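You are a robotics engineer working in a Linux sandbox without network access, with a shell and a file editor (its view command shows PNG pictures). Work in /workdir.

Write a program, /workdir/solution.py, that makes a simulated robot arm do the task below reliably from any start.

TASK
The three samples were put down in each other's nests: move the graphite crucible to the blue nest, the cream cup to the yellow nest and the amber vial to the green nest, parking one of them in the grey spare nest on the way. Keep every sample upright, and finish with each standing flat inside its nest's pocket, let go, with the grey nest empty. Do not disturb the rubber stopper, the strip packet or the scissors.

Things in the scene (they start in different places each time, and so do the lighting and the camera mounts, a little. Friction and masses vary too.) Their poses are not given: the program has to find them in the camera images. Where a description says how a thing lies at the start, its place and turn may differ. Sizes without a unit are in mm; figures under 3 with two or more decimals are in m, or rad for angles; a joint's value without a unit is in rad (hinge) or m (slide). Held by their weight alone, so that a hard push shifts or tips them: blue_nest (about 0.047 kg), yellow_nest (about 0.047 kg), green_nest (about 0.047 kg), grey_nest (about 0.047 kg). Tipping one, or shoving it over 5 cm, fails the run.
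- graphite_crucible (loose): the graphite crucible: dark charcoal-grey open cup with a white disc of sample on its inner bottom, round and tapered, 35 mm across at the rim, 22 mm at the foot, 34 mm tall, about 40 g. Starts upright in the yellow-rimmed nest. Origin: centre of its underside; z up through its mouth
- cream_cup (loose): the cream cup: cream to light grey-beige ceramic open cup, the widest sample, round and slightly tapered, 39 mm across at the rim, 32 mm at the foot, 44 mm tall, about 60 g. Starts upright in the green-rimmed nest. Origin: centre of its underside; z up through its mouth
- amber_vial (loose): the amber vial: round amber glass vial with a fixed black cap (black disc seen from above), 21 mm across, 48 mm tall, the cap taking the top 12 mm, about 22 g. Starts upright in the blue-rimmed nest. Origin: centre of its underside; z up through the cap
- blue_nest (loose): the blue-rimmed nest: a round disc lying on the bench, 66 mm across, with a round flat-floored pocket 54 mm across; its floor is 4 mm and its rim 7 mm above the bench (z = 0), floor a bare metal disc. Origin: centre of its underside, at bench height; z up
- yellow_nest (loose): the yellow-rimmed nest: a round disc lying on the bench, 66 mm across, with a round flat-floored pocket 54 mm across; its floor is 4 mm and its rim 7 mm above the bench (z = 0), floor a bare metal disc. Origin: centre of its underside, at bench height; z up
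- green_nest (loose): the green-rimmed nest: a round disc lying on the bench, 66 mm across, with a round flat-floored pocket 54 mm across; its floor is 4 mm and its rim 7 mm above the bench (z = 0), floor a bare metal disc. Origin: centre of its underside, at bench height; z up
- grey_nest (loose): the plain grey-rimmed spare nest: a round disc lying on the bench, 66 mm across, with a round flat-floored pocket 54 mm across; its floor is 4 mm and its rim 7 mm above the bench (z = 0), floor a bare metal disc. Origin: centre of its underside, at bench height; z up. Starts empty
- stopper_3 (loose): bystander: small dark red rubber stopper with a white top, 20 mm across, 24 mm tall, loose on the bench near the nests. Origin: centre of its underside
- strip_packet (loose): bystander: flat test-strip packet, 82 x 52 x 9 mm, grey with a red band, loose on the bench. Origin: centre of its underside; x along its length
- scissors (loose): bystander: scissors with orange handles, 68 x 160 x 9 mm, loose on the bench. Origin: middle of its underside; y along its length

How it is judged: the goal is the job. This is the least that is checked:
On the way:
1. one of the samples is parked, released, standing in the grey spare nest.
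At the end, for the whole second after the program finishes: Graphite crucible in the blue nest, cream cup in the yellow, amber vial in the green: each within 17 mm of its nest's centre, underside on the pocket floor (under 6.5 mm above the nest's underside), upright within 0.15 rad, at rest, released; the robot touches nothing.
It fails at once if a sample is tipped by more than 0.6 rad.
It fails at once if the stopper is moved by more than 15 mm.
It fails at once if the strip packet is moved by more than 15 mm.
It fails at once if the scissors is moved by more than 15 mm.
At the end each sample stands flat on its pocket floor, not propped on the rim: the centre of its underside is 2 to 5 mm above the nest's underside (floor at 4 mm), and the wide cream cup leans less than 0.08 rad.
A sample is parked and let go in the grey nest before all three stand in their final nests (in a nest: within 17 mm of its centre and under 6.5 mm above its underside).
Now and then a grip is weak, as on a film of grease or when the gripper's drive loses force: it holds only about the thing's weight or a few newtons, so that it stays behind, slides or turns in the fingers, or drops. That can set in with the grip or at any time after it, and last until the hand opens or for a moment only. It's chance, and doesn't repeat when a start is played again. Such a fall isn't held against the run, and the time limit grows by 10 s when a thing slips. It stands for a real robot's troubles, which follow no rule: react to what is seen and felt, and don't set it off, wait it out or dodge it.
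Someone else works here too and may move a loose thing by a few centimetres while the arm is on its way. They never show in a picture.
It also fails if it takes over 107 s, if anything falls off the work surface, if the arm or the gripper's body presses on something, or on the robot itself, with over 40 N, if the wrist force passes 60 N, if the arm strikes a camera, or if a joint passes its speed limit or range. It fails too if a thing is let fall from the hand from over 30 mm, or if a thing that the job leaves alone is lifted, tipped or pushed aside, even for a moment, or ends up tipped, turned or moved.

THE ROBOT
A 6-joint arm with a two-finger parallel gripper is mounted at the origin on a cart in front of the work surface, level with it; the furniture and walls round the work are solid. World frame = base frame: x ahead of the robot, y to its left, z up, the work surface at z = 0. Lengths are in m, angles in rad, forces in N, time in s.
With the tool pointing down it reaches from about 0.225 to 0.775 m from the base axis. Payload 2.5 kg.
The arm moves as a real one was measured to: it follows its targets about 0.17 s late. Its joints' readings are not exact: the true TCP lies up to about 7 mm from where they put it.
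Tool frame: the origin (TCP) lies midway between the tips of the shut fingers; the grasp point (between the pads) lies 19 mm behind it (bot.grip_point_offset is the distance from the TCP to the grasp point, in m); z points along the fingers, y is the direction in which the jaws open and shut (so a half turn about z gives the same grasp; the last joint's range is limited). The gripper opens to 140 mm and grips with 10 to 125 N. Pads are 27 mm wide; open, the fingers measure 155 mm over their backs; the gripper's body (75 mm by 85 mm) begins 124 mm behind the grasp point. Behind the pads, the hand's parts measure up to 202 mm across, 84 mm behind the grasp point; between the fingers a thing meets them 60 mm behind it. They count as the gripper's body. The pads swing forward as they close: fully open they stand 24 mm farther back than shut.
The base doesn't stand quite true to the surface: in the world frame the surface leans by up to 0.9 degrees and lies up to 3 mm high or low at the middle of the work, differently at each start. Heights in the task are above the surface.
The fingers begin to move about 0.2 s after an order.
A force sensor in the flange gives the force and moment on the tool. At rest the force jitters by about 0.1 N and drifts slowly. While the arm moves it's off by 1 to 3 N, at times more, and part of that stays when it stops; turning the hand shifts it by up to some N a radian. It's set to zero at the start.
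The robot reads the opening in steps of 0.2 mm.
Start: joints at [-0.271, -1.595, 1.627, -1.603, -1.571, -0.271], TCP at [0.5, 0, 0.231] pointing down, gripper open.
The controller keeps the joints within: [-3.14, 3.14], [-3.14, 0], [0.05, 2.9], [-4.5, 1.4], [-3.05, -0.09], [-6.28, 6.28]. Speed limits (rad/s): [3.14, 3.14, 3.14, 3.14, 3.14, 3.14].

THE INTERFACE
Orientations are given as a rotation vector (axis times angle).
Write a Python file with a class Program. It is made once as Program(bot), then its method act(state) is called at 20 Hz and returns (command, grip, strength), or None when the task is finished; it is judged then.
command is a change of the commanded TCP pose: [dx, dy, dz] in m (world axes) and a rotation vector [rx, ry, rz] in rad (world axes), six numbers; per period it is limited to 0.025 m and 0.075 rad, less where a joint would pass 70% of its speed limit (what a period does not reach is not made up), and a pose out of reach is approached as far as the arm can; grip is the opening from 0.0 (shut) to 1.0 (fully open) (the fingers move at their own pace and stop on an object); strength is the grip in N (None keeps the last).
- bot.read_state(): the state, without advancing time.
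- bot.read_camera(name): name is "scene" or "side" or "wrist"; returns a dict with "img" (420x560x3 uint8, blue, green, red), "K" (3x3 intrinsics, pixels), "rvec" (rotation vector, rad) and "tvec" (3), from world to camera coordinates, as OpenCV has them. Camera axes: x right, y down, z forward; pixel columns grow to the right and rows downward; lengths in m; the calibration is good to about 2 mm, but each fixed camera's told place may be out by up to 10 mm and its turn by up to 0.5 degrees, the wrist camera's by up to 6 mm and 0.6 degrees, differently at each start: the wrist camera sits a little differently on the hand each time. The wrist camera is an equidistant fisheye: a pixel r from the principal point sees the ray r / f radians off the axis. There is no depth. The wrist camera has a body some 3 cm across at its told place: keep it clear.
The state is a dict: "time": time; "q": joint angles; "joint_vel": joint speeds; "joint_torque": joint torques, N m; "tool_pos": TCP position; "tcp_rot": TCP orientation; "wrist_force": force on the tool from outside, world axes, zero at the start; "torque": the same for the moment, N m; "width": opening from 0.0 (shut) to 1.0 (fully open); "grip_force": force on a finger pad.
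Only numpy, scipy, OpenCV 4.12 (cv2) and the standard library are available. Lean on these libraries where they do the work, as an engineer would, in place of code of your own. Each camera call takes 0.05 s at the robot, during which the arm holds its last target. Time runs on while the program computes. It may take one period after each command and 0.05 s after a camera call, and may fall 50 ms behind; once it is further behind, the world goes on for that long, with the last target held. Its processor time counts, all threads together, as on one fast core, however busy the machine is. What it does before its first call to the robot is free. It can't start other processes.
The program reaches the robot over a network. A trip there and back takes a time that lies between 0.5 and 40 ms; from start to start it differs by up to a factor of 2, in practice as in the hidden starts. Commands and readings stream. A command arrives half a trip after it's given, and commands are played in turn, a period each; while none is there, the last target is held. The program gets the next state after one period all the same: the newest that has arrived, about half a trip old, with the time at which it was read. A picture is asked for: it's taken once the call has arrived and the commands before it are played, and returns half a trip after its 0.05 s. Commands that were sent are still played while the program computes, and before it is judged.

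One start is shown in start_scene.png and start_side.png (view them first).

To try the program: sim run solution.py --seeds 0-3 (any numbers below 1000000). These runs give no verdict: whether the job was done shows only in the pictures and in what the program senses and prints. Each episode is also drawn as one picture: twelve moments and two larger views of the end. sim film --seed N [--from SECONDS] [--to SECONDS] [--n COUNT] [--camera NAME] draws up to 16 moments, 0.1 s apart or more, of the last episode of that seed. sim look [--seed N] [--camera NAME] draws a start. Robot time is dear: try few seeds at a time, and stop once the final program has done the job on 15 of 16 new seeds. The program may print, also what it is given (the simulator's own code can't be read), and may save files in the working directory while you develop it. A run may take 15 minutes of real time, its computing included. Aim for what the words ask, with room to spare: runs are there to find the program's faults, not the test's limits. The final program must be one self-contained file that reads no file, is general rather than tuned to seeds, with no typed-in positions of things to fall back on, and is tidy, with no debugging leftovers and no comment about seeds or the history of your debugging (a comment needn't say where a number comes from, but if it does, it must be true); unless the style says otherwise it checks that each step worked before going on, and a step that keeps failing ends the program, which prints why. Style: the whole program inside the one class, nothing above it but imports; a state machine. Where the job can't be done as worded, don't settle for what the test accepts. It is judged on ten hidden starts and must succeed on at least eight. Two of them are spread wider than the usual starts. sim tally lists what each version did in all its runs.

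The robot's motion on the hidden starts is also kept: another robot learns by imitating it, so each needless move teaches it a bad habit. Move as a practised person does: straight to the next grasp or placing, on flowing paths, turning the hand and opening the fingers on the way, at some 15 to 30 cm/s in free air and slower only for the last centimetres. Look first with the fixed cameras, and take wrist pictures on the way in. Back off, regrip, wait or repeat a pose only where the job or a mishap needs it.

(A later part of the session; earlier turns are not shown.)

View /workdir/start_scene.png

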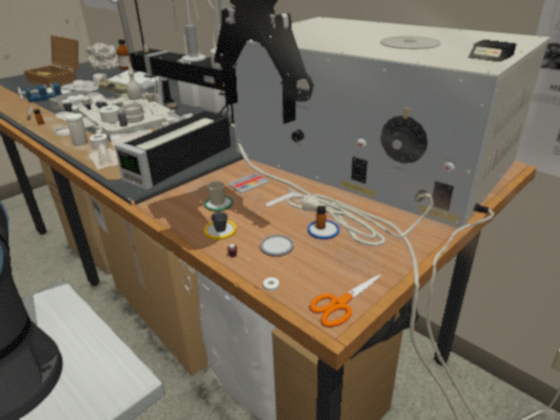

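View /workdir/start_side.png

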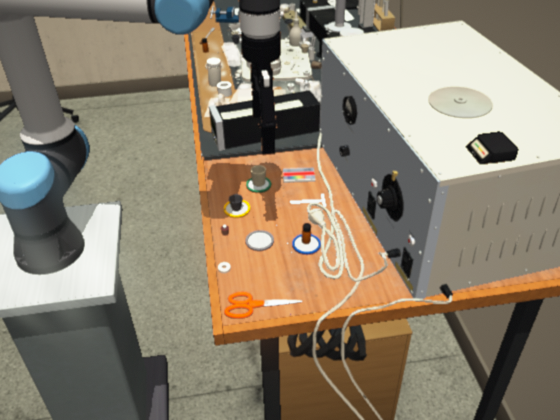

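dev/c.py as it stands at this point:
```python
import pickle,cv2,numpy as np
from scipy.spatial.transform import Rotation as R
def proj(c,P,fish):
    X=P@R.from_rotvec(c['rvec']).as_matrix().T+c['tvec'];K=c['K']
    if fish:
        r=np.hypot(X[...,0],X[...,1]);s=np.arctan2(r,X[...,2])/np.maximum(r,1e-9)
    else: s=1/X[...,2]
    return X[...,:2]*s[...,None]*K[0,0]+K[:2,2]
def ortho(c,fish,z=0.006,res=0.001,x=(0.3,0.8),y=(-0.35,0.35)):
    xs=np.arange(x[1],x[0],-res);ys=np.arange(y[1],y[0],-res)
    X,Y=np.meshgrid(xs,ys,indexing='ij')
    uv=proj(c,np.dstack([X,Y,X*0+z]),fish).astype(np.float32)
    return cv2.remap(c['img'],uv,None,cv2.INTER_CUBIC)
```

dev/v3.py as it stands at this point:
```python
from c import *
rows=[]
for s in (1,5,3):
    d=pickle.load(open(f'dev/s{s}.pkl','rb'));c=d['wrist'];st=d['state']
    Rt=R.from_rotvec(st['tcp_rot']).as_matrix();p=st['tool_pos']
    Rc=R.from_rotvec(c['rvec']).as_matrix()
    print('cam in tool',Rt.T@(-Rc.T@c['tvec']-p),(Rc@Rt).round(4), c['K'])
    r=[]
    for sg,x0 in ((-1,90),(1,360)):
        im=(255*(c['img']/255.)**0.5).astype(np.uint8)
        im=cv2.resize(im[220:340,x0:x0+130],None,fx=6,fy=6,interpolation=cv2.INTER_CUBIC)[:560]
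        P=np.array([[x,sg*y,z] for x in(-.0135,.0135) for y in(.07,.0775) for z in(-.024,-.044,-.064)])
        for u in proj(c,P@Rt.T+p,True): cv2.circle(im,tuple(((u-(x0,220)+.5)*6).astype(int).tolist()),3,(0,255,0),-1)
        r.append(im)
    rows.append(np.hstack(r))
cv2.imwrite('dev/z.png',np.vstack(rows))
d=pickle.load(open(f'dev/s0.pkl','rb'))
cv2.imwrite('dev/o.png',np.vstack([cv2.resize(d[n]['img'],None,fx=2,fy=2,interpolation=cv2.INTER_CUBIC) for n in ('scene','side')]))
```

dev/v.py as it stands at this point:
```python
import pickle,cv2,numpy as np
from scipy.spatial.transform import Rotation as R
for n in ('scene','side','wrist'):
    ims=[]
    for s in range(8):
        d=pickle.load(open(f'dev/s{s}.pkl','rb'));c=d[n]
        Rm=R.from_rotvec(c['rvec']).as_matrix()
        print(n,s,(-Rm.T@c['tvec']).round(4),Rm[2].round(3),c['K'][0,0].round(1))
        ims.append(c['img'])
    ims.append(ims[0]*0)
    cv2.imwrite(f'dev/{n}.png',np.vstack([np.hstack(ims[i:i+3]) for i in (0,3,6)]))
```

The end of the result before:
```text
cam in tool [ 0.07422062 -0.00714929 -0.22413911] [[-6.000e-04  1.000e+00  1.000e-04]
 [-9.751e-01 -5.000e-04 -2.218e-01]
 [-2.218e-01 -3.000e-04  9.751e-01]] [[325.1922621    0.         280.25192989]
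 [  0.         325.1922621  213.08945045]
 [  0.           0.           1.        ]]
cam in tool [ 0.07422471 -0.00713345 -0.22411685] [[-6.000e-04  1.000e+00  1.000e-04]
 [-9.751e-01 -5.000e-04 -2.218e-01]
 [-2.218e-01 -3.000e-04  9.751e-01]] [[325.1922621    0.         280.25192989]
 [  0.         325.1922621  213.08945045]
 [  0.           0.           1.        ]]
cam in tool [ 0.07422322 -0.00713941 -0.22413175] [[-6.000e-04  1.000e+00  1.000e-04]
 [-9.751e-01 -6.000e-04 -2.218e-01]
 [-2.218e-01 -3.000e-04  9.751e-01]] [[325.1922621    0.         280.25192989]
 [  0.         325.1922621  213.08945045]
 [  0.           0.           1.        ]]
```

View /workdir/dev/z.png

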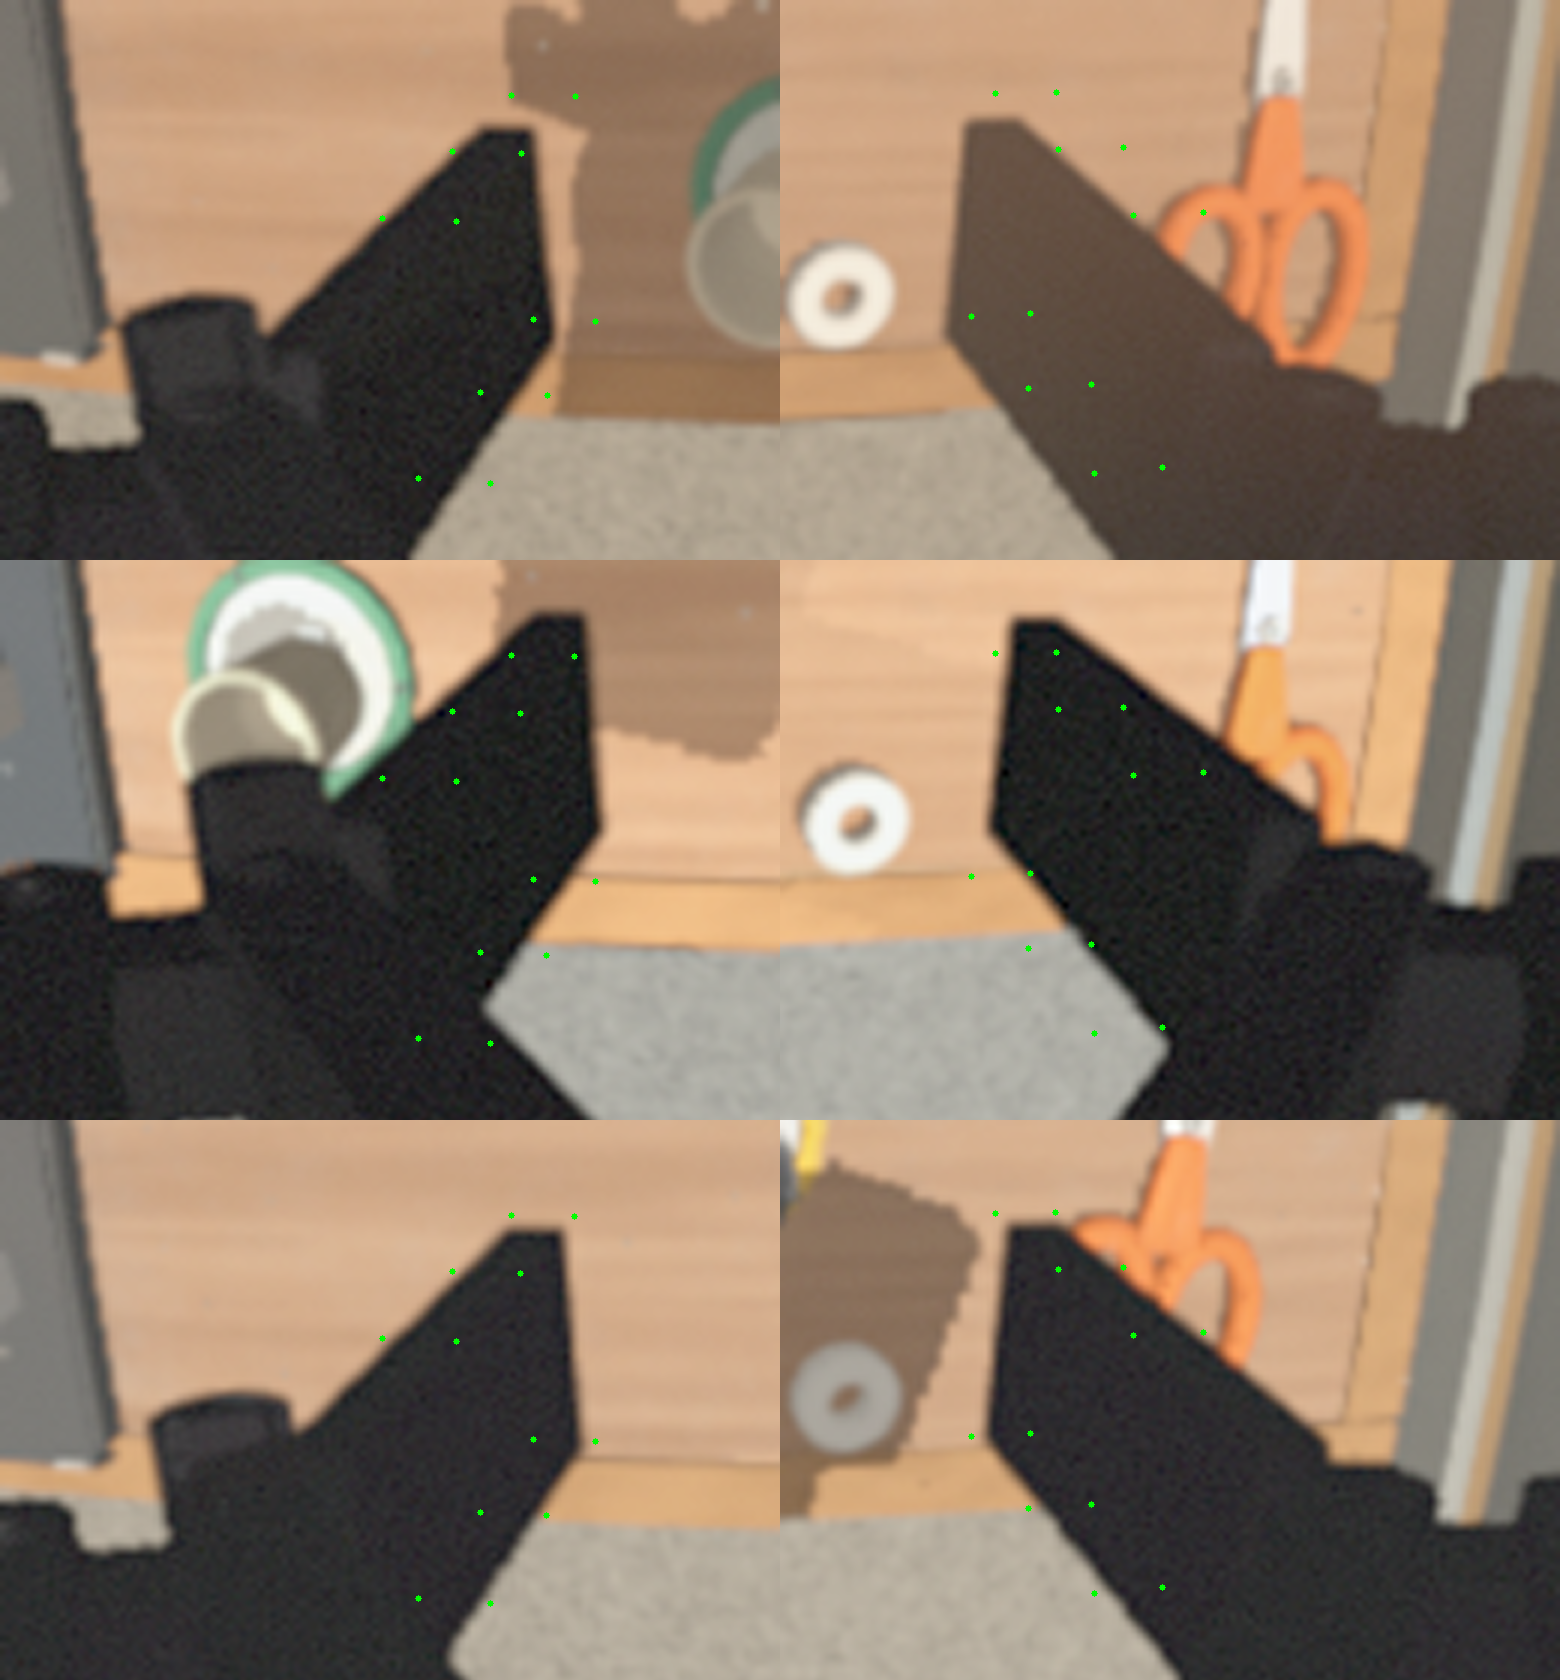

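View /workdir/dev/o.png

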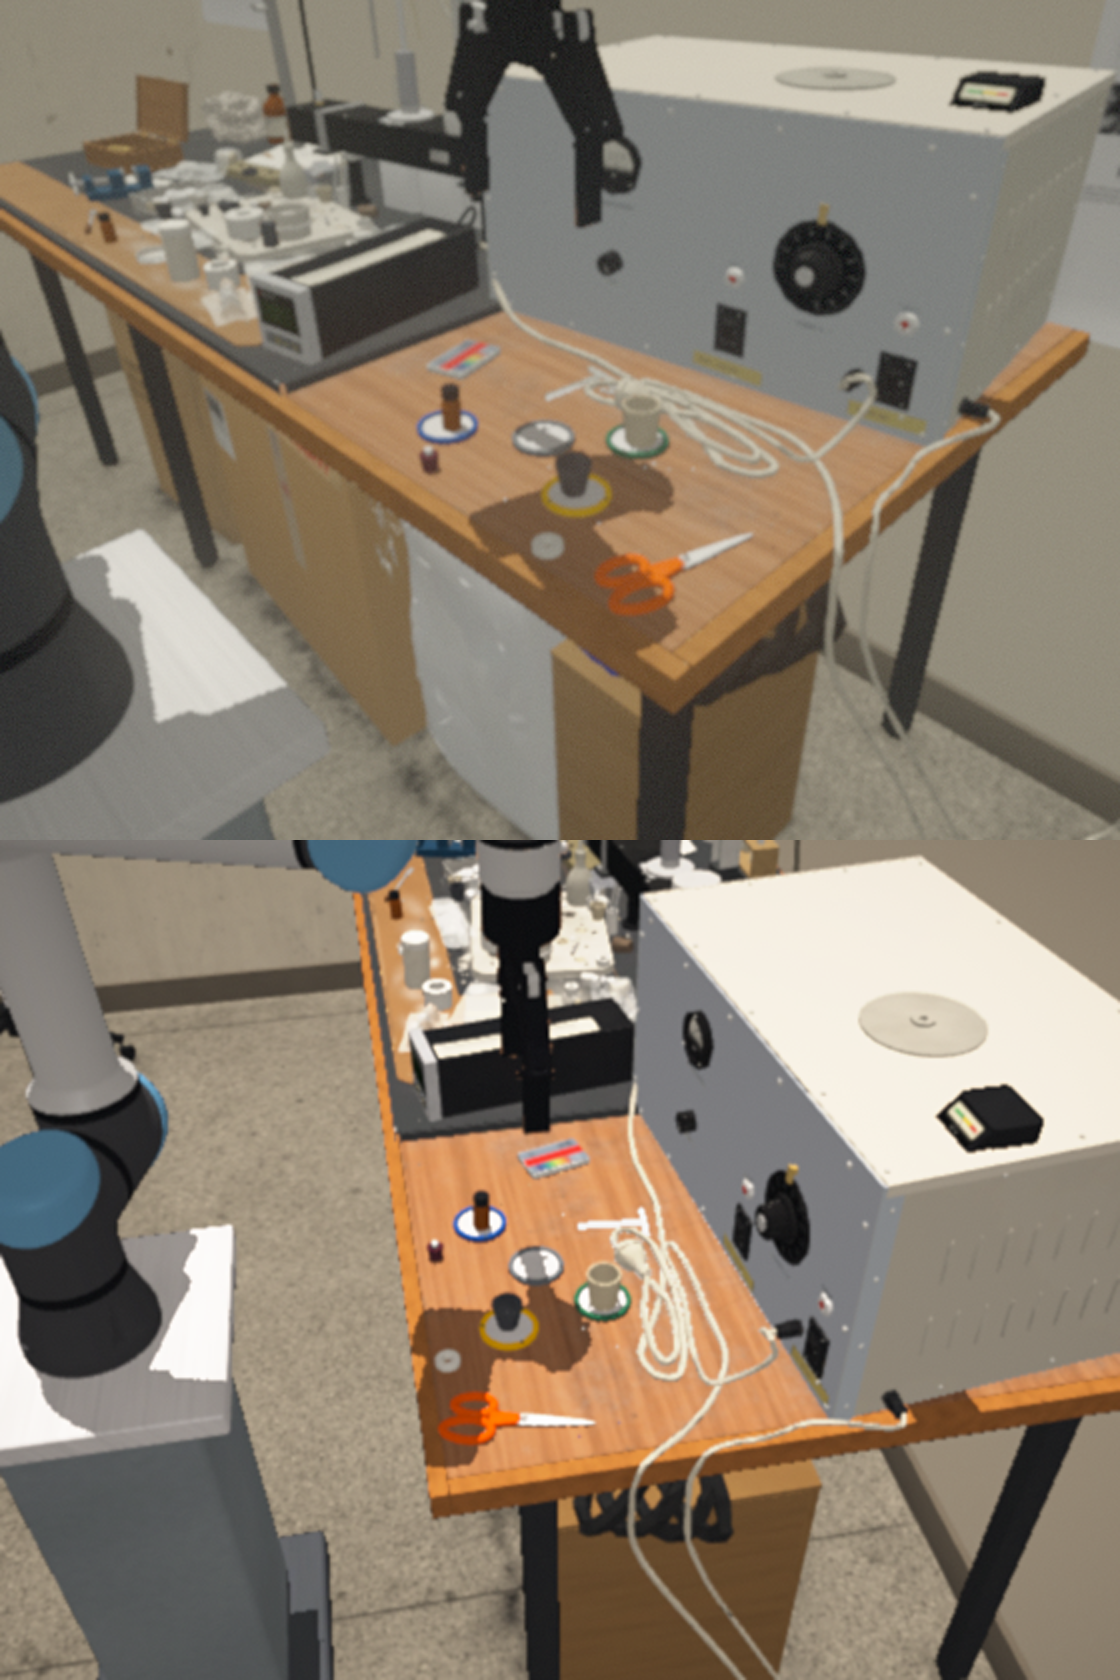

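```bash
cd /workdir; cat > dev/v4.py <<'E'
from c import *
from scipy.optimize import least_squares
d=pickle.load(open(f'dev/s0.pkl','rb'))
for nm,a,b in [('furn top near',(1003,137),(888,1190)),('furn bot near',(940,445),(845,1415)),('dial knob',(803,277),(762,1222)),('small knob',(607,264),(680,1122)),('gauge',(622,165),(695,1040)),('dev bot front',(310,366),(432,1118)),('dev top front',(303,298),(428,1063)),('dev top back',(476,228),(634,1020)),('plug',(862,381),(778,1330))]:
    a=np.array(a)/2;b=(np.array(b)-(0,840))/2
    r=least_squares(lambda P:np.r_[proj(d['scene'],P,0)-a,proj(d['side'],P,0)-b],[.6,0,.1]);print(nm,r.x.round(3),r.fun.round(1))
# fingers
from scipy.ndimage import map_coordinates
def edges(th,xw):
    P=[];N=[]
    for sg in(-1,1):
        for x in np.linspace(-.010,.010,8): P.append((x,sg*.07,-.0238));N.append((0,-sg,0))
        for y in np.linspace(.0715,.0745,4): P.append((xw,sg*y,-.0238));N.append((1,0,0))
        for z in np.linspace(-.028,-.065,10): P.append((-xw,sg*.07,z));N.append((-.7,-sg*.7,0))
        for z in np.linspace(-.028,-.060,8): P.append((xw,sg*(.07+th),z));N.append((.7,sg*.7,0))
    return np.array(P),np.array(N,float)
for s in range(8):
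    d=pickle.load(open(f'dev/s{s}.pkl','rb'));c=d['wrist'];st=d['state']
    Rt=R.from_rotvec(st['tcp_rot']).as_matrix();p=st['tool_pos']
    Rc=R.from_rotvec(c['rvec']).as_matrix();Rct=Rc@Rt;o=Rt.T@(-Rc.T@c['tvec']-p)
    g=c['img'].max(2).astype(float)
    def pr(P,x):
        Rr=Rct@R.from_rotvec(x[3:6]).as_matrix()
        return proj(dict(K=c['K'],rvec=R.from_matrix(Rr).as_rotvec(),tvec=-Rr@(o+x[:3])),P,1)
    x=np.r_[np.zeros(6),.0065,.0135]
    for rng in(12,5,3):
        P,N=edges(*x[6:]);u=pr(P,x);n=pr(P+N*1e-3,x)-u
        T=np.array(([(1,0,0)]*8+[(0,1,0)]*4+[(0,0,1)]*18)*2);t=pr(P+T*1e-3,x)-u;t/=np.linalg.norm(t,axis=1)[:,None]
        n-=t*(n*t).sum(1)[:,None];n/=np.linalg.norm(n,axis=1)[:,None]
        k=np.arange(-rng,rng+.01,.25);S=u[:,None]+n[:,None]*k[:,None]
        pf=map_coordinates(g,[S[...,1],S[...,0]],order=3)
        gr=(pf[:,6:]-pf[:,:-6]);gr=gr*(pf[:,:-6]<70);i=gr.argmax(1);e=u+n*k[i+3][:,None];ok=gr.max(1)>12
        r=least_squares(lambda x:np.r_[(((pr(edges(*x[6:])[0],x)-e)*n).sum(1)/.3)[ok],x[:3]/.003,x[3:6]/.005],x,loss='soft_l1',x_scale=1e-3);x=r.x
    print(s,(x[:3]*1e3).round(1),np.degrees(x[3:6]).round(2),(x[6:]*1e3).round(2),ok.sum(),np.median(abs(r.fun)).round(2))
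E
python3 dev/v4.py
```

```text
furn top near [ 0.749 -0.309  0.311] [ 0.5  0.7 -0.2 -0.9]
furn bot near [ 0.76  -0.301  0.015] [-1.1 -2.   0.1  2.3]
dial knob [ 0.703 -0.166  0.171] [-0. -0.  0.  0.]
small knob [0.688 0.079 0.131] [ 0.   0.1 -0.  -0.1]
gauge [0.696 0.063 0.246] [-0.4 -0.5  0.3  0.7]
dev bot front [0.411 0.3   0.032] [-0.1 -0.1  0.1  0.2]
dev top front [0.413 0.291 0.12 ] [-0.5 -0.6  0.4  0.8]
dev top back [0.695 0.329 0.125] [-0.9 -1.2  0.6  1.4]
plug [ 0.705 -0.238  0.085] [-0.9 -1.5  0.2  1.8]
0 [ 2.1 -2.3  2.7] [ 0.33 -0.2  -0.26] [ 6.34 12.97] 60 0.13
1 [1.6 4.  2.1] [ 0.12 -0.13 -0.21] [ 6.56 12.93] 60 0.08
2 [ 3.7 -0.3  0.4] [-0.33 -0.03  0.22] [ 6.46 12.87] 60 0.1
3 [-1.2 -0.8  3.8] [ 0.26 -0.18 -0.05] [ 6.61 12.84] 60 0.1
4 [-2.   0.2 -3.1] [ 0.04 -0.05 -0.32] [ 6.46 12.95] 60 0.11
5 [-4.8 -2.2 -0.6] [0.06 0.09 0.36] [ 6.22 12.98] 60 0.17
6 [-0.6 -1.8  5.7] [ 0.09 -0.19 -0.2 ] [ 6.46 12.91] 60 0.16
7 [-1.3  1.6  2.6] [ 0.03 -0.38 -0.27] [ 6.34 12.92] 60 0.09
```

```bash
cd /workdir; cat > dev/n.py <<'E'
from c import *
import time
def ramp(v,a,b): return np.clip((v-a)/(b-a),0,1)
def like(im,n):
    L=np.log(im.astype(np.float32)+6);a=L[...,2]-L[...,1];b=L[...,1]-L[...,0]
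    lit=ramp(im.max(2).astype(np.float32),25,45)
    if n=='blue': return lit*ramp(-a-b,.15,.5)*ramp(-b,0,.2)
    if n=='green': return lit*ramp(-a,.03,.2)*ramp(b,-.1,.05)
    if n=='yellow': return lit*ramp(b-a,.2,.5)*ramp(a,-.2,-.1)
    return lit*ramp(np.hypot(a-.02,b-.03),.3,.15)
def ring(a,b,res):
    k=int(.044/res);y,x=np.mgrid[-k:k+1,-k:k+1]*res;r=np.hypot(x,y);m=((r>=a)&(r<b)).astype(np.float32);return m/m.sum()
if __name__=='__main__':
  res=.002;rows=[]
  for s in range(8):
    d=pickle.load(open(f'dev/s{s}.pkl','rb'));row=[]
    for cam in ('wrist','side','scene'):
        im=ortho(d[cam],cam=='wrist',res=res,x=(.32,.74),y=(-.32,.32));out=[]
        for n in('blue','green','yellow','grey'):
            m=like(im,n)
            k=ring(.027,.033,res)-.5*ring(0,.022,res)-.7*ring(.037,.043,res) if n!='grey' else ring(0,.032,res)-ring(.035,.042,res)
            sc=cv2.filter2D(m,-1,k)
            if n=='grey':
                for o in out: cv2.circle(sc,o[1],28,0,-1)
            _,v,_,l=cv2.minMaxLoc(sc);cv2.circle(sc,l,20,0,-1);out.append((round(v,2),l,round(float(sc.max()),2)))
        print(s,cam,out)
        row.append(np.dstack([like(im,'blue'),like(im,'green')+like(im,'yellow'),like(im,'yellow')])*255+like(im,'grey')[...,None]*120)
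    rows.append(np.hstack(row))
  cv2.imwrite('dev/o.png',np.hstack([np.vstack(rows[:4]),np.vstack(rows[4:])]).clip(0,255).astype(np.uint8))
E
python3 dev/n.py
```

View /workdir/dev/o.png

```text
0 wrist [(0.85, (112, 146), 0.09), (0.67, (195, 85), 0.09), (0.9, (207, 141), 0.1), (1.0, (158, 118), 0.68)]
0 side [(0.7, (110, 147), 0.13), (0.66, (194, 88), 0.12), (0.81, (206, 144), 0.46), (0.99, (157, 120), 0.62)]
0 scene [(0.39, (108, 141), 0.08), (0.56, (193, 82), 0.13), (0.72, (205, 139), 0.21), (0.78, (155, 113), 0.54)]
1 wrist [(0.68, (81, 102), 0.08), (0.61, (116, 164), 0.09), (0.98, (166, 108), 0.09), (1.0, (188, 155), 0.57)]
1 side [(0.7, (91, 101), 0.1), (0.65, (124, 162), 0.12), (0.83, (174, 107), 0.47), (1.0, (194, 153), 0.44)]
1 scene [(0.52, (86, 102), 0.1), (0.68, (120, 163), 0.13), (0.81, (170, 108), 0.42), (0.98, (191, 154), 0.6)]
2 wrist [(0.75, (227, 135), 0.08), (0.58, (85, 54), 0.09), (0.82, (185, 110), 0.09), (1.0, (105, 135), 0.65)]
2 side [(0.67, (222, 131), 0.11), (0.68, (77, 51), 0.12), (0.74, (179, 107), 0.46), (0.99, (98, 132), 0.44)]
2 scene [(0.59, (225, 139), 0.11), (0.58, (80, 57), 0.13), (0.63, (182, 114), 0.4), (0.82, (101, 138), 0.53)]
3 wrist [(0.79, (102, 87), 0.08), (0.57, (229, 73), 0.1), (0.76, (203, 140), 0.1), (1.0, (57, 112), 0.65)]
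3 side [(0.67, (110, 87), 0.1), (0.55, (234, 73), 0.11), (0.81, (209, 140), 0.4), (0.99, (66, 111), 0.44)]
3 scene [(0.52, (105, 93), 0.1), (0.53, (230, 80), 0.13), (0.77, (206, 147), 0.4), (0.72, (63, 119), 0.45)]
4 wrist [(0.8, (109, 153), 0.09), (0.49, (265, 49), 0.09), (0.94, (199, 94), 0.09), (0.96, (136, 99), 0.7)]
4 side [(0.67, (108, 157), 0.1), (0.56, (265, 55), 0.1), (0.79, (200, 99), 0.46), (0.93, (138, 104), 0.68)]
4 scene [(0.45, (104, 156), 0.09), (0.53, (262, 54), 0.12), (0.77, (196, 98), 0.43), (0.87, (133, 103), 0.53)]
5 wrist [(0.75, (265, 103), 0.09), (0.63, (47, 154), 0.1), (0.49, (188, 51), 0.13), (0.99, (160, 119), 0.62)]
5 side [(0.74, (263, 110), 0.09), (0.7, (41, 161), 0.12), (0.44, (184, 59), 0.43), (1.0, (157, 126), 0.45)]
5 scene [(0.65, (265, 110), 0.1), (0.62, (47, 159), 0.11), (0.44, (283, 182), 0.41), (0.93, (161, 125), 0.62)]
6 wrist [(0.8, (145, 140), 0.08), (0.69, (245, 91), 0.1), (0.93, (195, 103), 0.1), (1.0, (45, 113), 0.64)]
6 side [(0.73, (139, 136), 0.1), (0.69, (238, 89), 0.1), (0.8, (188, 100), 0.46), (0.95, (41, 108), 0.51)]
6 scene [(0.38, (138, 136), 0.07), (0.62, (237, 88), 0.11), (0.72, (187, 100), 0.43), (0.66, (40, 110), 0.44)]
7 wrist [(0.8, (225, 136), 0.09), (0.61, (69, 88), 0.09), (0.74, (145, 157), 0.1), (1.0, (215, 87), 0.66)]
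7 side [(0.74, (222, 141), 0.1), (0.6, (65, 92), 0.12), (0.78, (142, 161), 0.4), (0.99, (212, 92), 0.46)]
7 scene [(0.53, (225, 142), 0.09), (0.5, (69, 89), 0.11), (0.72, (145, 160), 0.4), (0.85, (216, 93), 0.59)]
```

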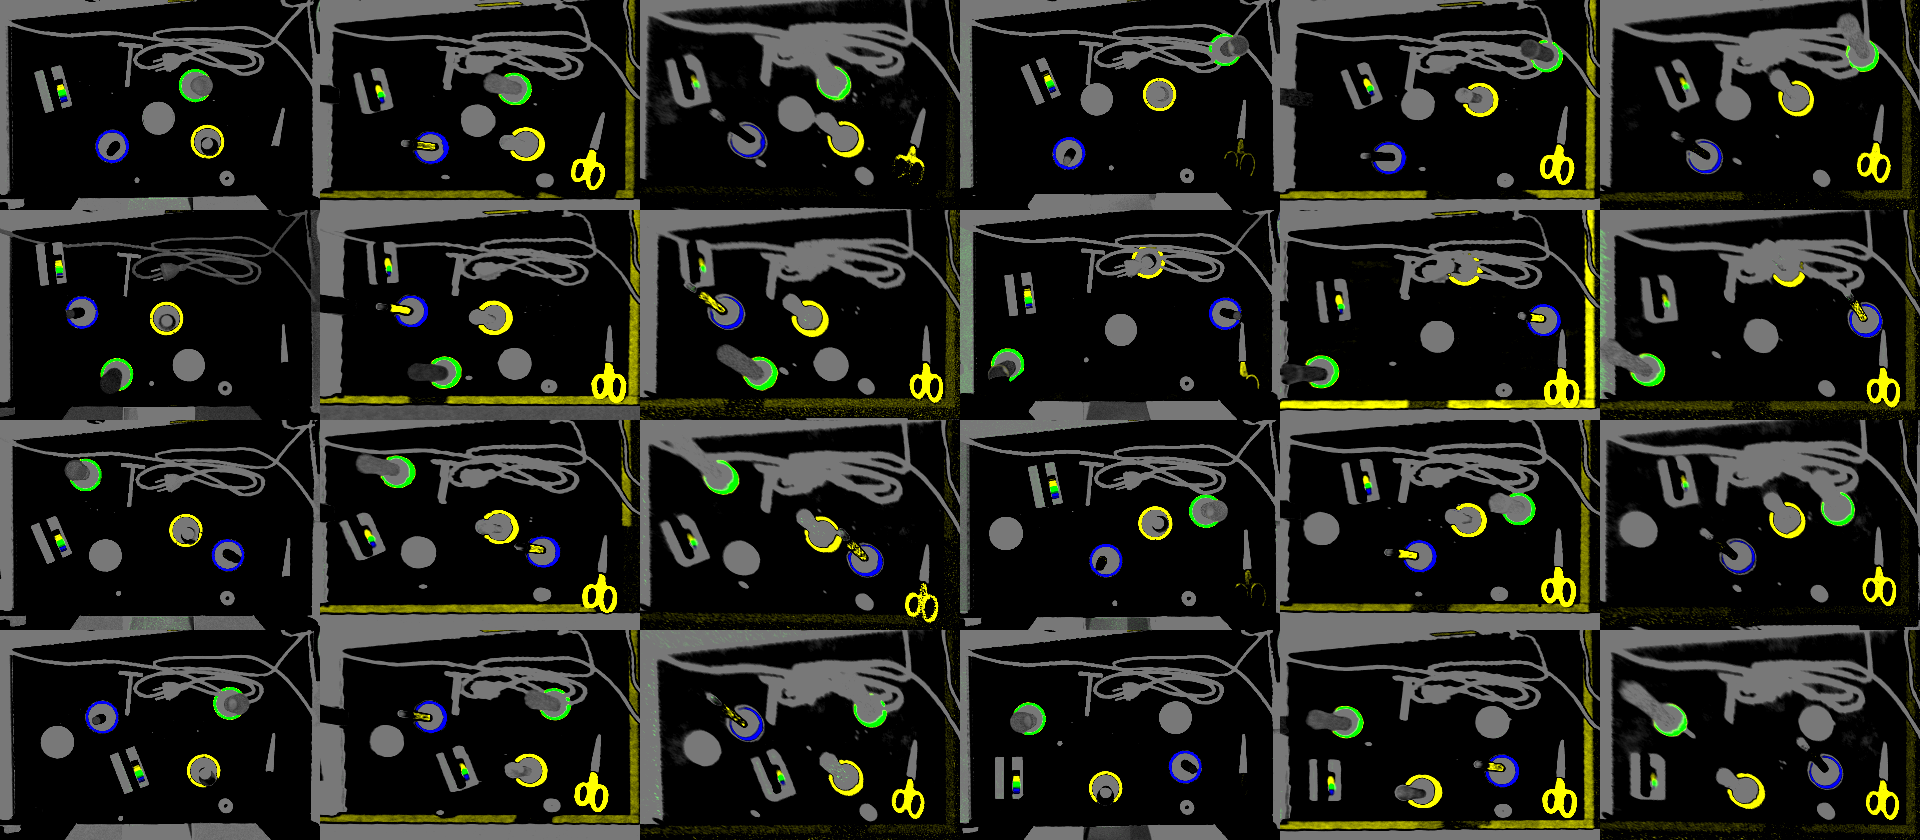

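```bash
cd /workdir; mkdir -p dev/look; time (for s in $(seq 8 47); do f=$(sim look --seed $s --camera wrist | awk '{print $2}'); mv $f dev/look/w$s.png; done); python3 -c "
import cv2,numpy as np
ims=[cv2.imread(f'dev/look/w{s}.png') for s in range(8,48)];print(ims[0].shape)
ims=[cv2.resize(i,(560,420))[30:300,80:500] for i in ims]
cv2.imwrite('dev/o.png',np.vstack([np.hstack(ims[i:i+5]) for i in range(0,40,5)]))"
```

View /workdir/dev/o.png

```text
(420, 560, 3)

real	2m1.052s
user	0m1.296s
sys	0m0.275s
```

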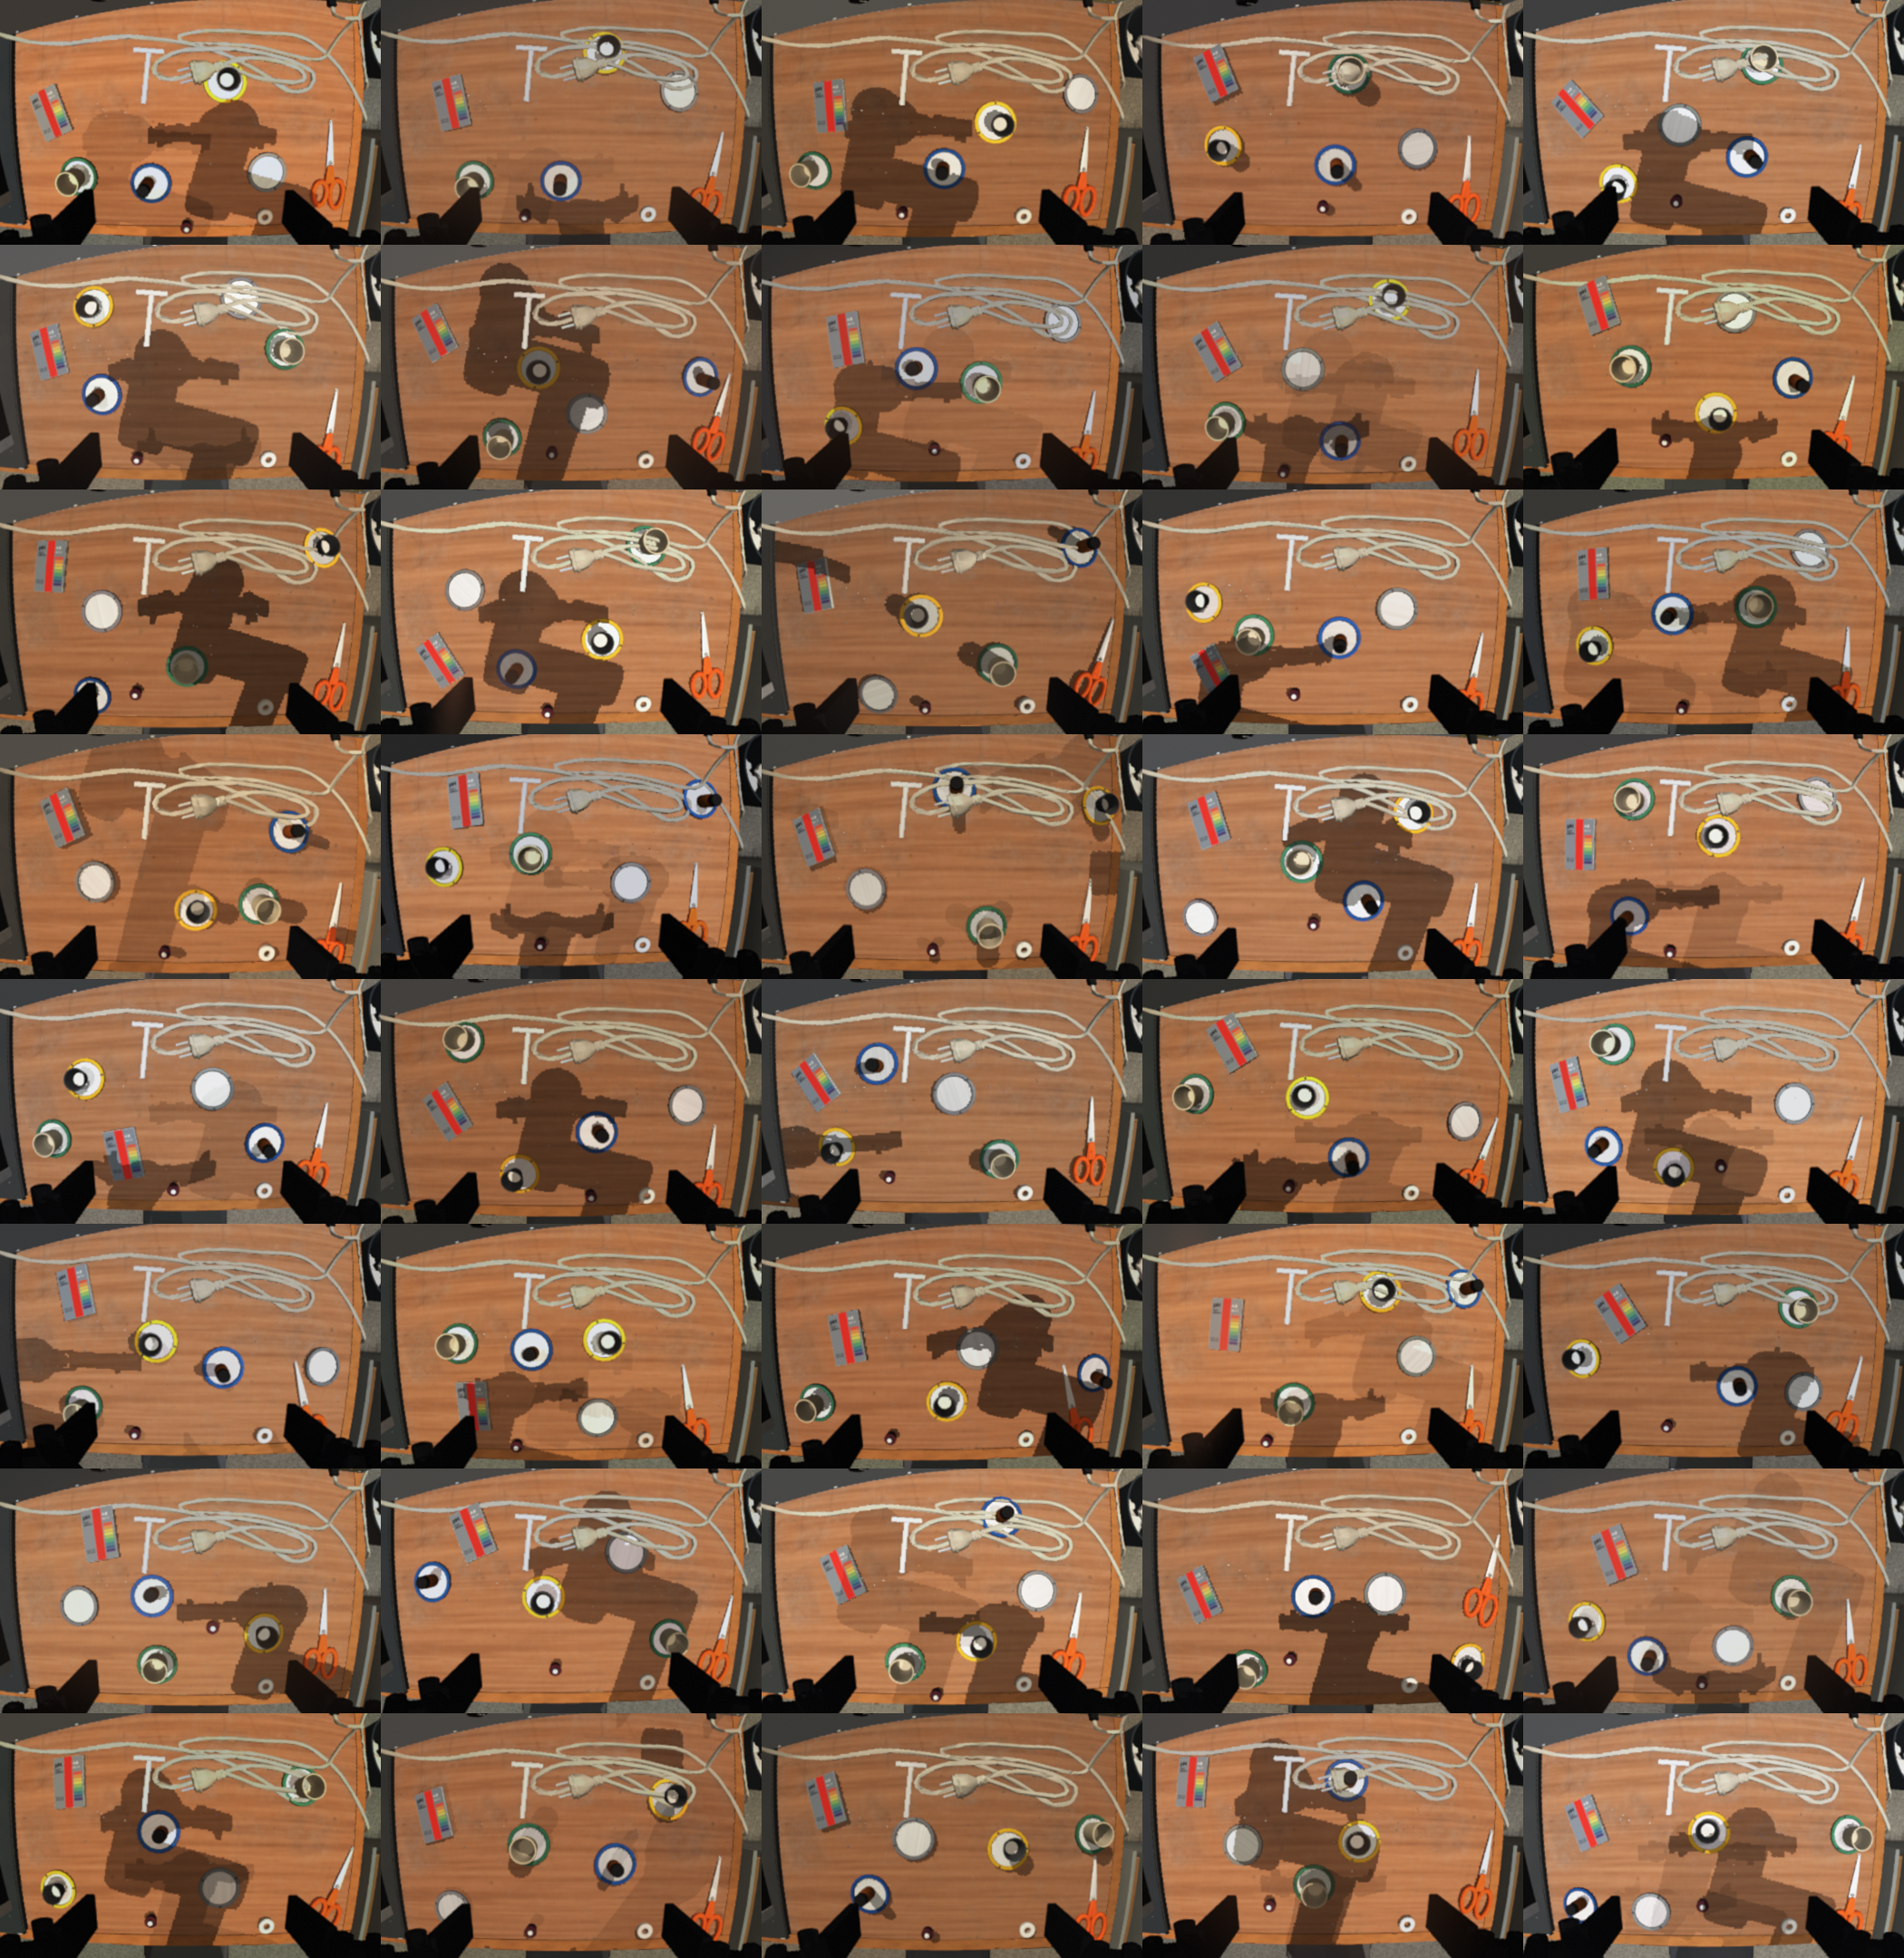

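```bash
cd /workdir; cat > dev/v5.py <<'E'
from n import *
d=pickle.load(open('dev/s0.pkl','rb'));c=dict(d['wrist'])
T=[]
for n,ss in (('green',(11,12,19,18,22,43,14,26,17,46)),('yellow',(9,16,36,14,44,18)),('blue',(25,46,40,24)),('grey',(13,15,17,22,27,39,9,43,35,12))):
  for s in ss:
    c['img']=cv2.imread(f'dev/look/w{s}.png');res=.002
    im=ortho(c,1,res=res,x=(.32,.74),y=(-.32,.32));m=like(im,n)
    if n=='grey':
        m=1-ramp(np.log((im[...,2]+6.)/(im[...,1]+6.)),.15,.3)
        sc=cv2.filter2D(m,-1,3*ring(0,.031,res)-ring(.035,.042,res))-2
        for o in('blue','green','yellow'):
            cv2.circle(sc,cv2.minMaxLoc(cv2.filter2D(like(im,o),-1,ring(.027,.033,res)))[3],28,0,-1)
    else: sc=cv2.filter2D(m,-1,ring(.027,.033,res)-.5*ring(0,.022,res)-.7*ring(.037,.043,res))
    _,v,_,l=cv2.minMaxLoc(sc);cv2.circle(sc,l,20,0,-1);print(n,s,round(v,2),sc.max().round(2));x=.74-l[1]*res;y=.32-l[0]*res
    T.append(ortho(c,1,res=.0004,x=(x-.06,x+.0601),y=(y-.06,y+.0601))[:300,:300])
cv2.imwrite('dev/o.png',np.vstack([np.hstack(T[i:i+6]) for i in range(0,30,6)]))
E
python3 dev/v5.py
```

View /workdir/dev/o.png

```text
green 11 0.6 0.1
green 12 0.46 0.09
green 19 0.41 0.12
green 18 0.78 0.09
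green 22 0.79 0.08
green 43 0.47 0.1
green 14 0.54 0.09
green 26 0.86 0.09
green 17 0.63 0.09
green 46 0.49 0.09
yellow 9 0.5 0.11
yellow 16 0.52 0.1
yellow 36 0.7 0.1
yellow 14 0.88 0.09
yellow 44 0.64 0.11
yellow 18 0.67 0.11
blue 25 0.41 0.09
blue 46 0.63 0.09
blue 40 0.48 0.09
blue 24 0.66 0.11
grey 13 0.57 0.55
grey 15 0.75 0.54
grey 17 0.62 0.48
grey 22 0.64 0.47
grey 27 0.67 0.4
grey 39 0.78 0.51
grey 9 0.83 0.56
grey 43 1.0 0.61
grey 35 1.0 0.67
grey 12 1.0 0.55
```

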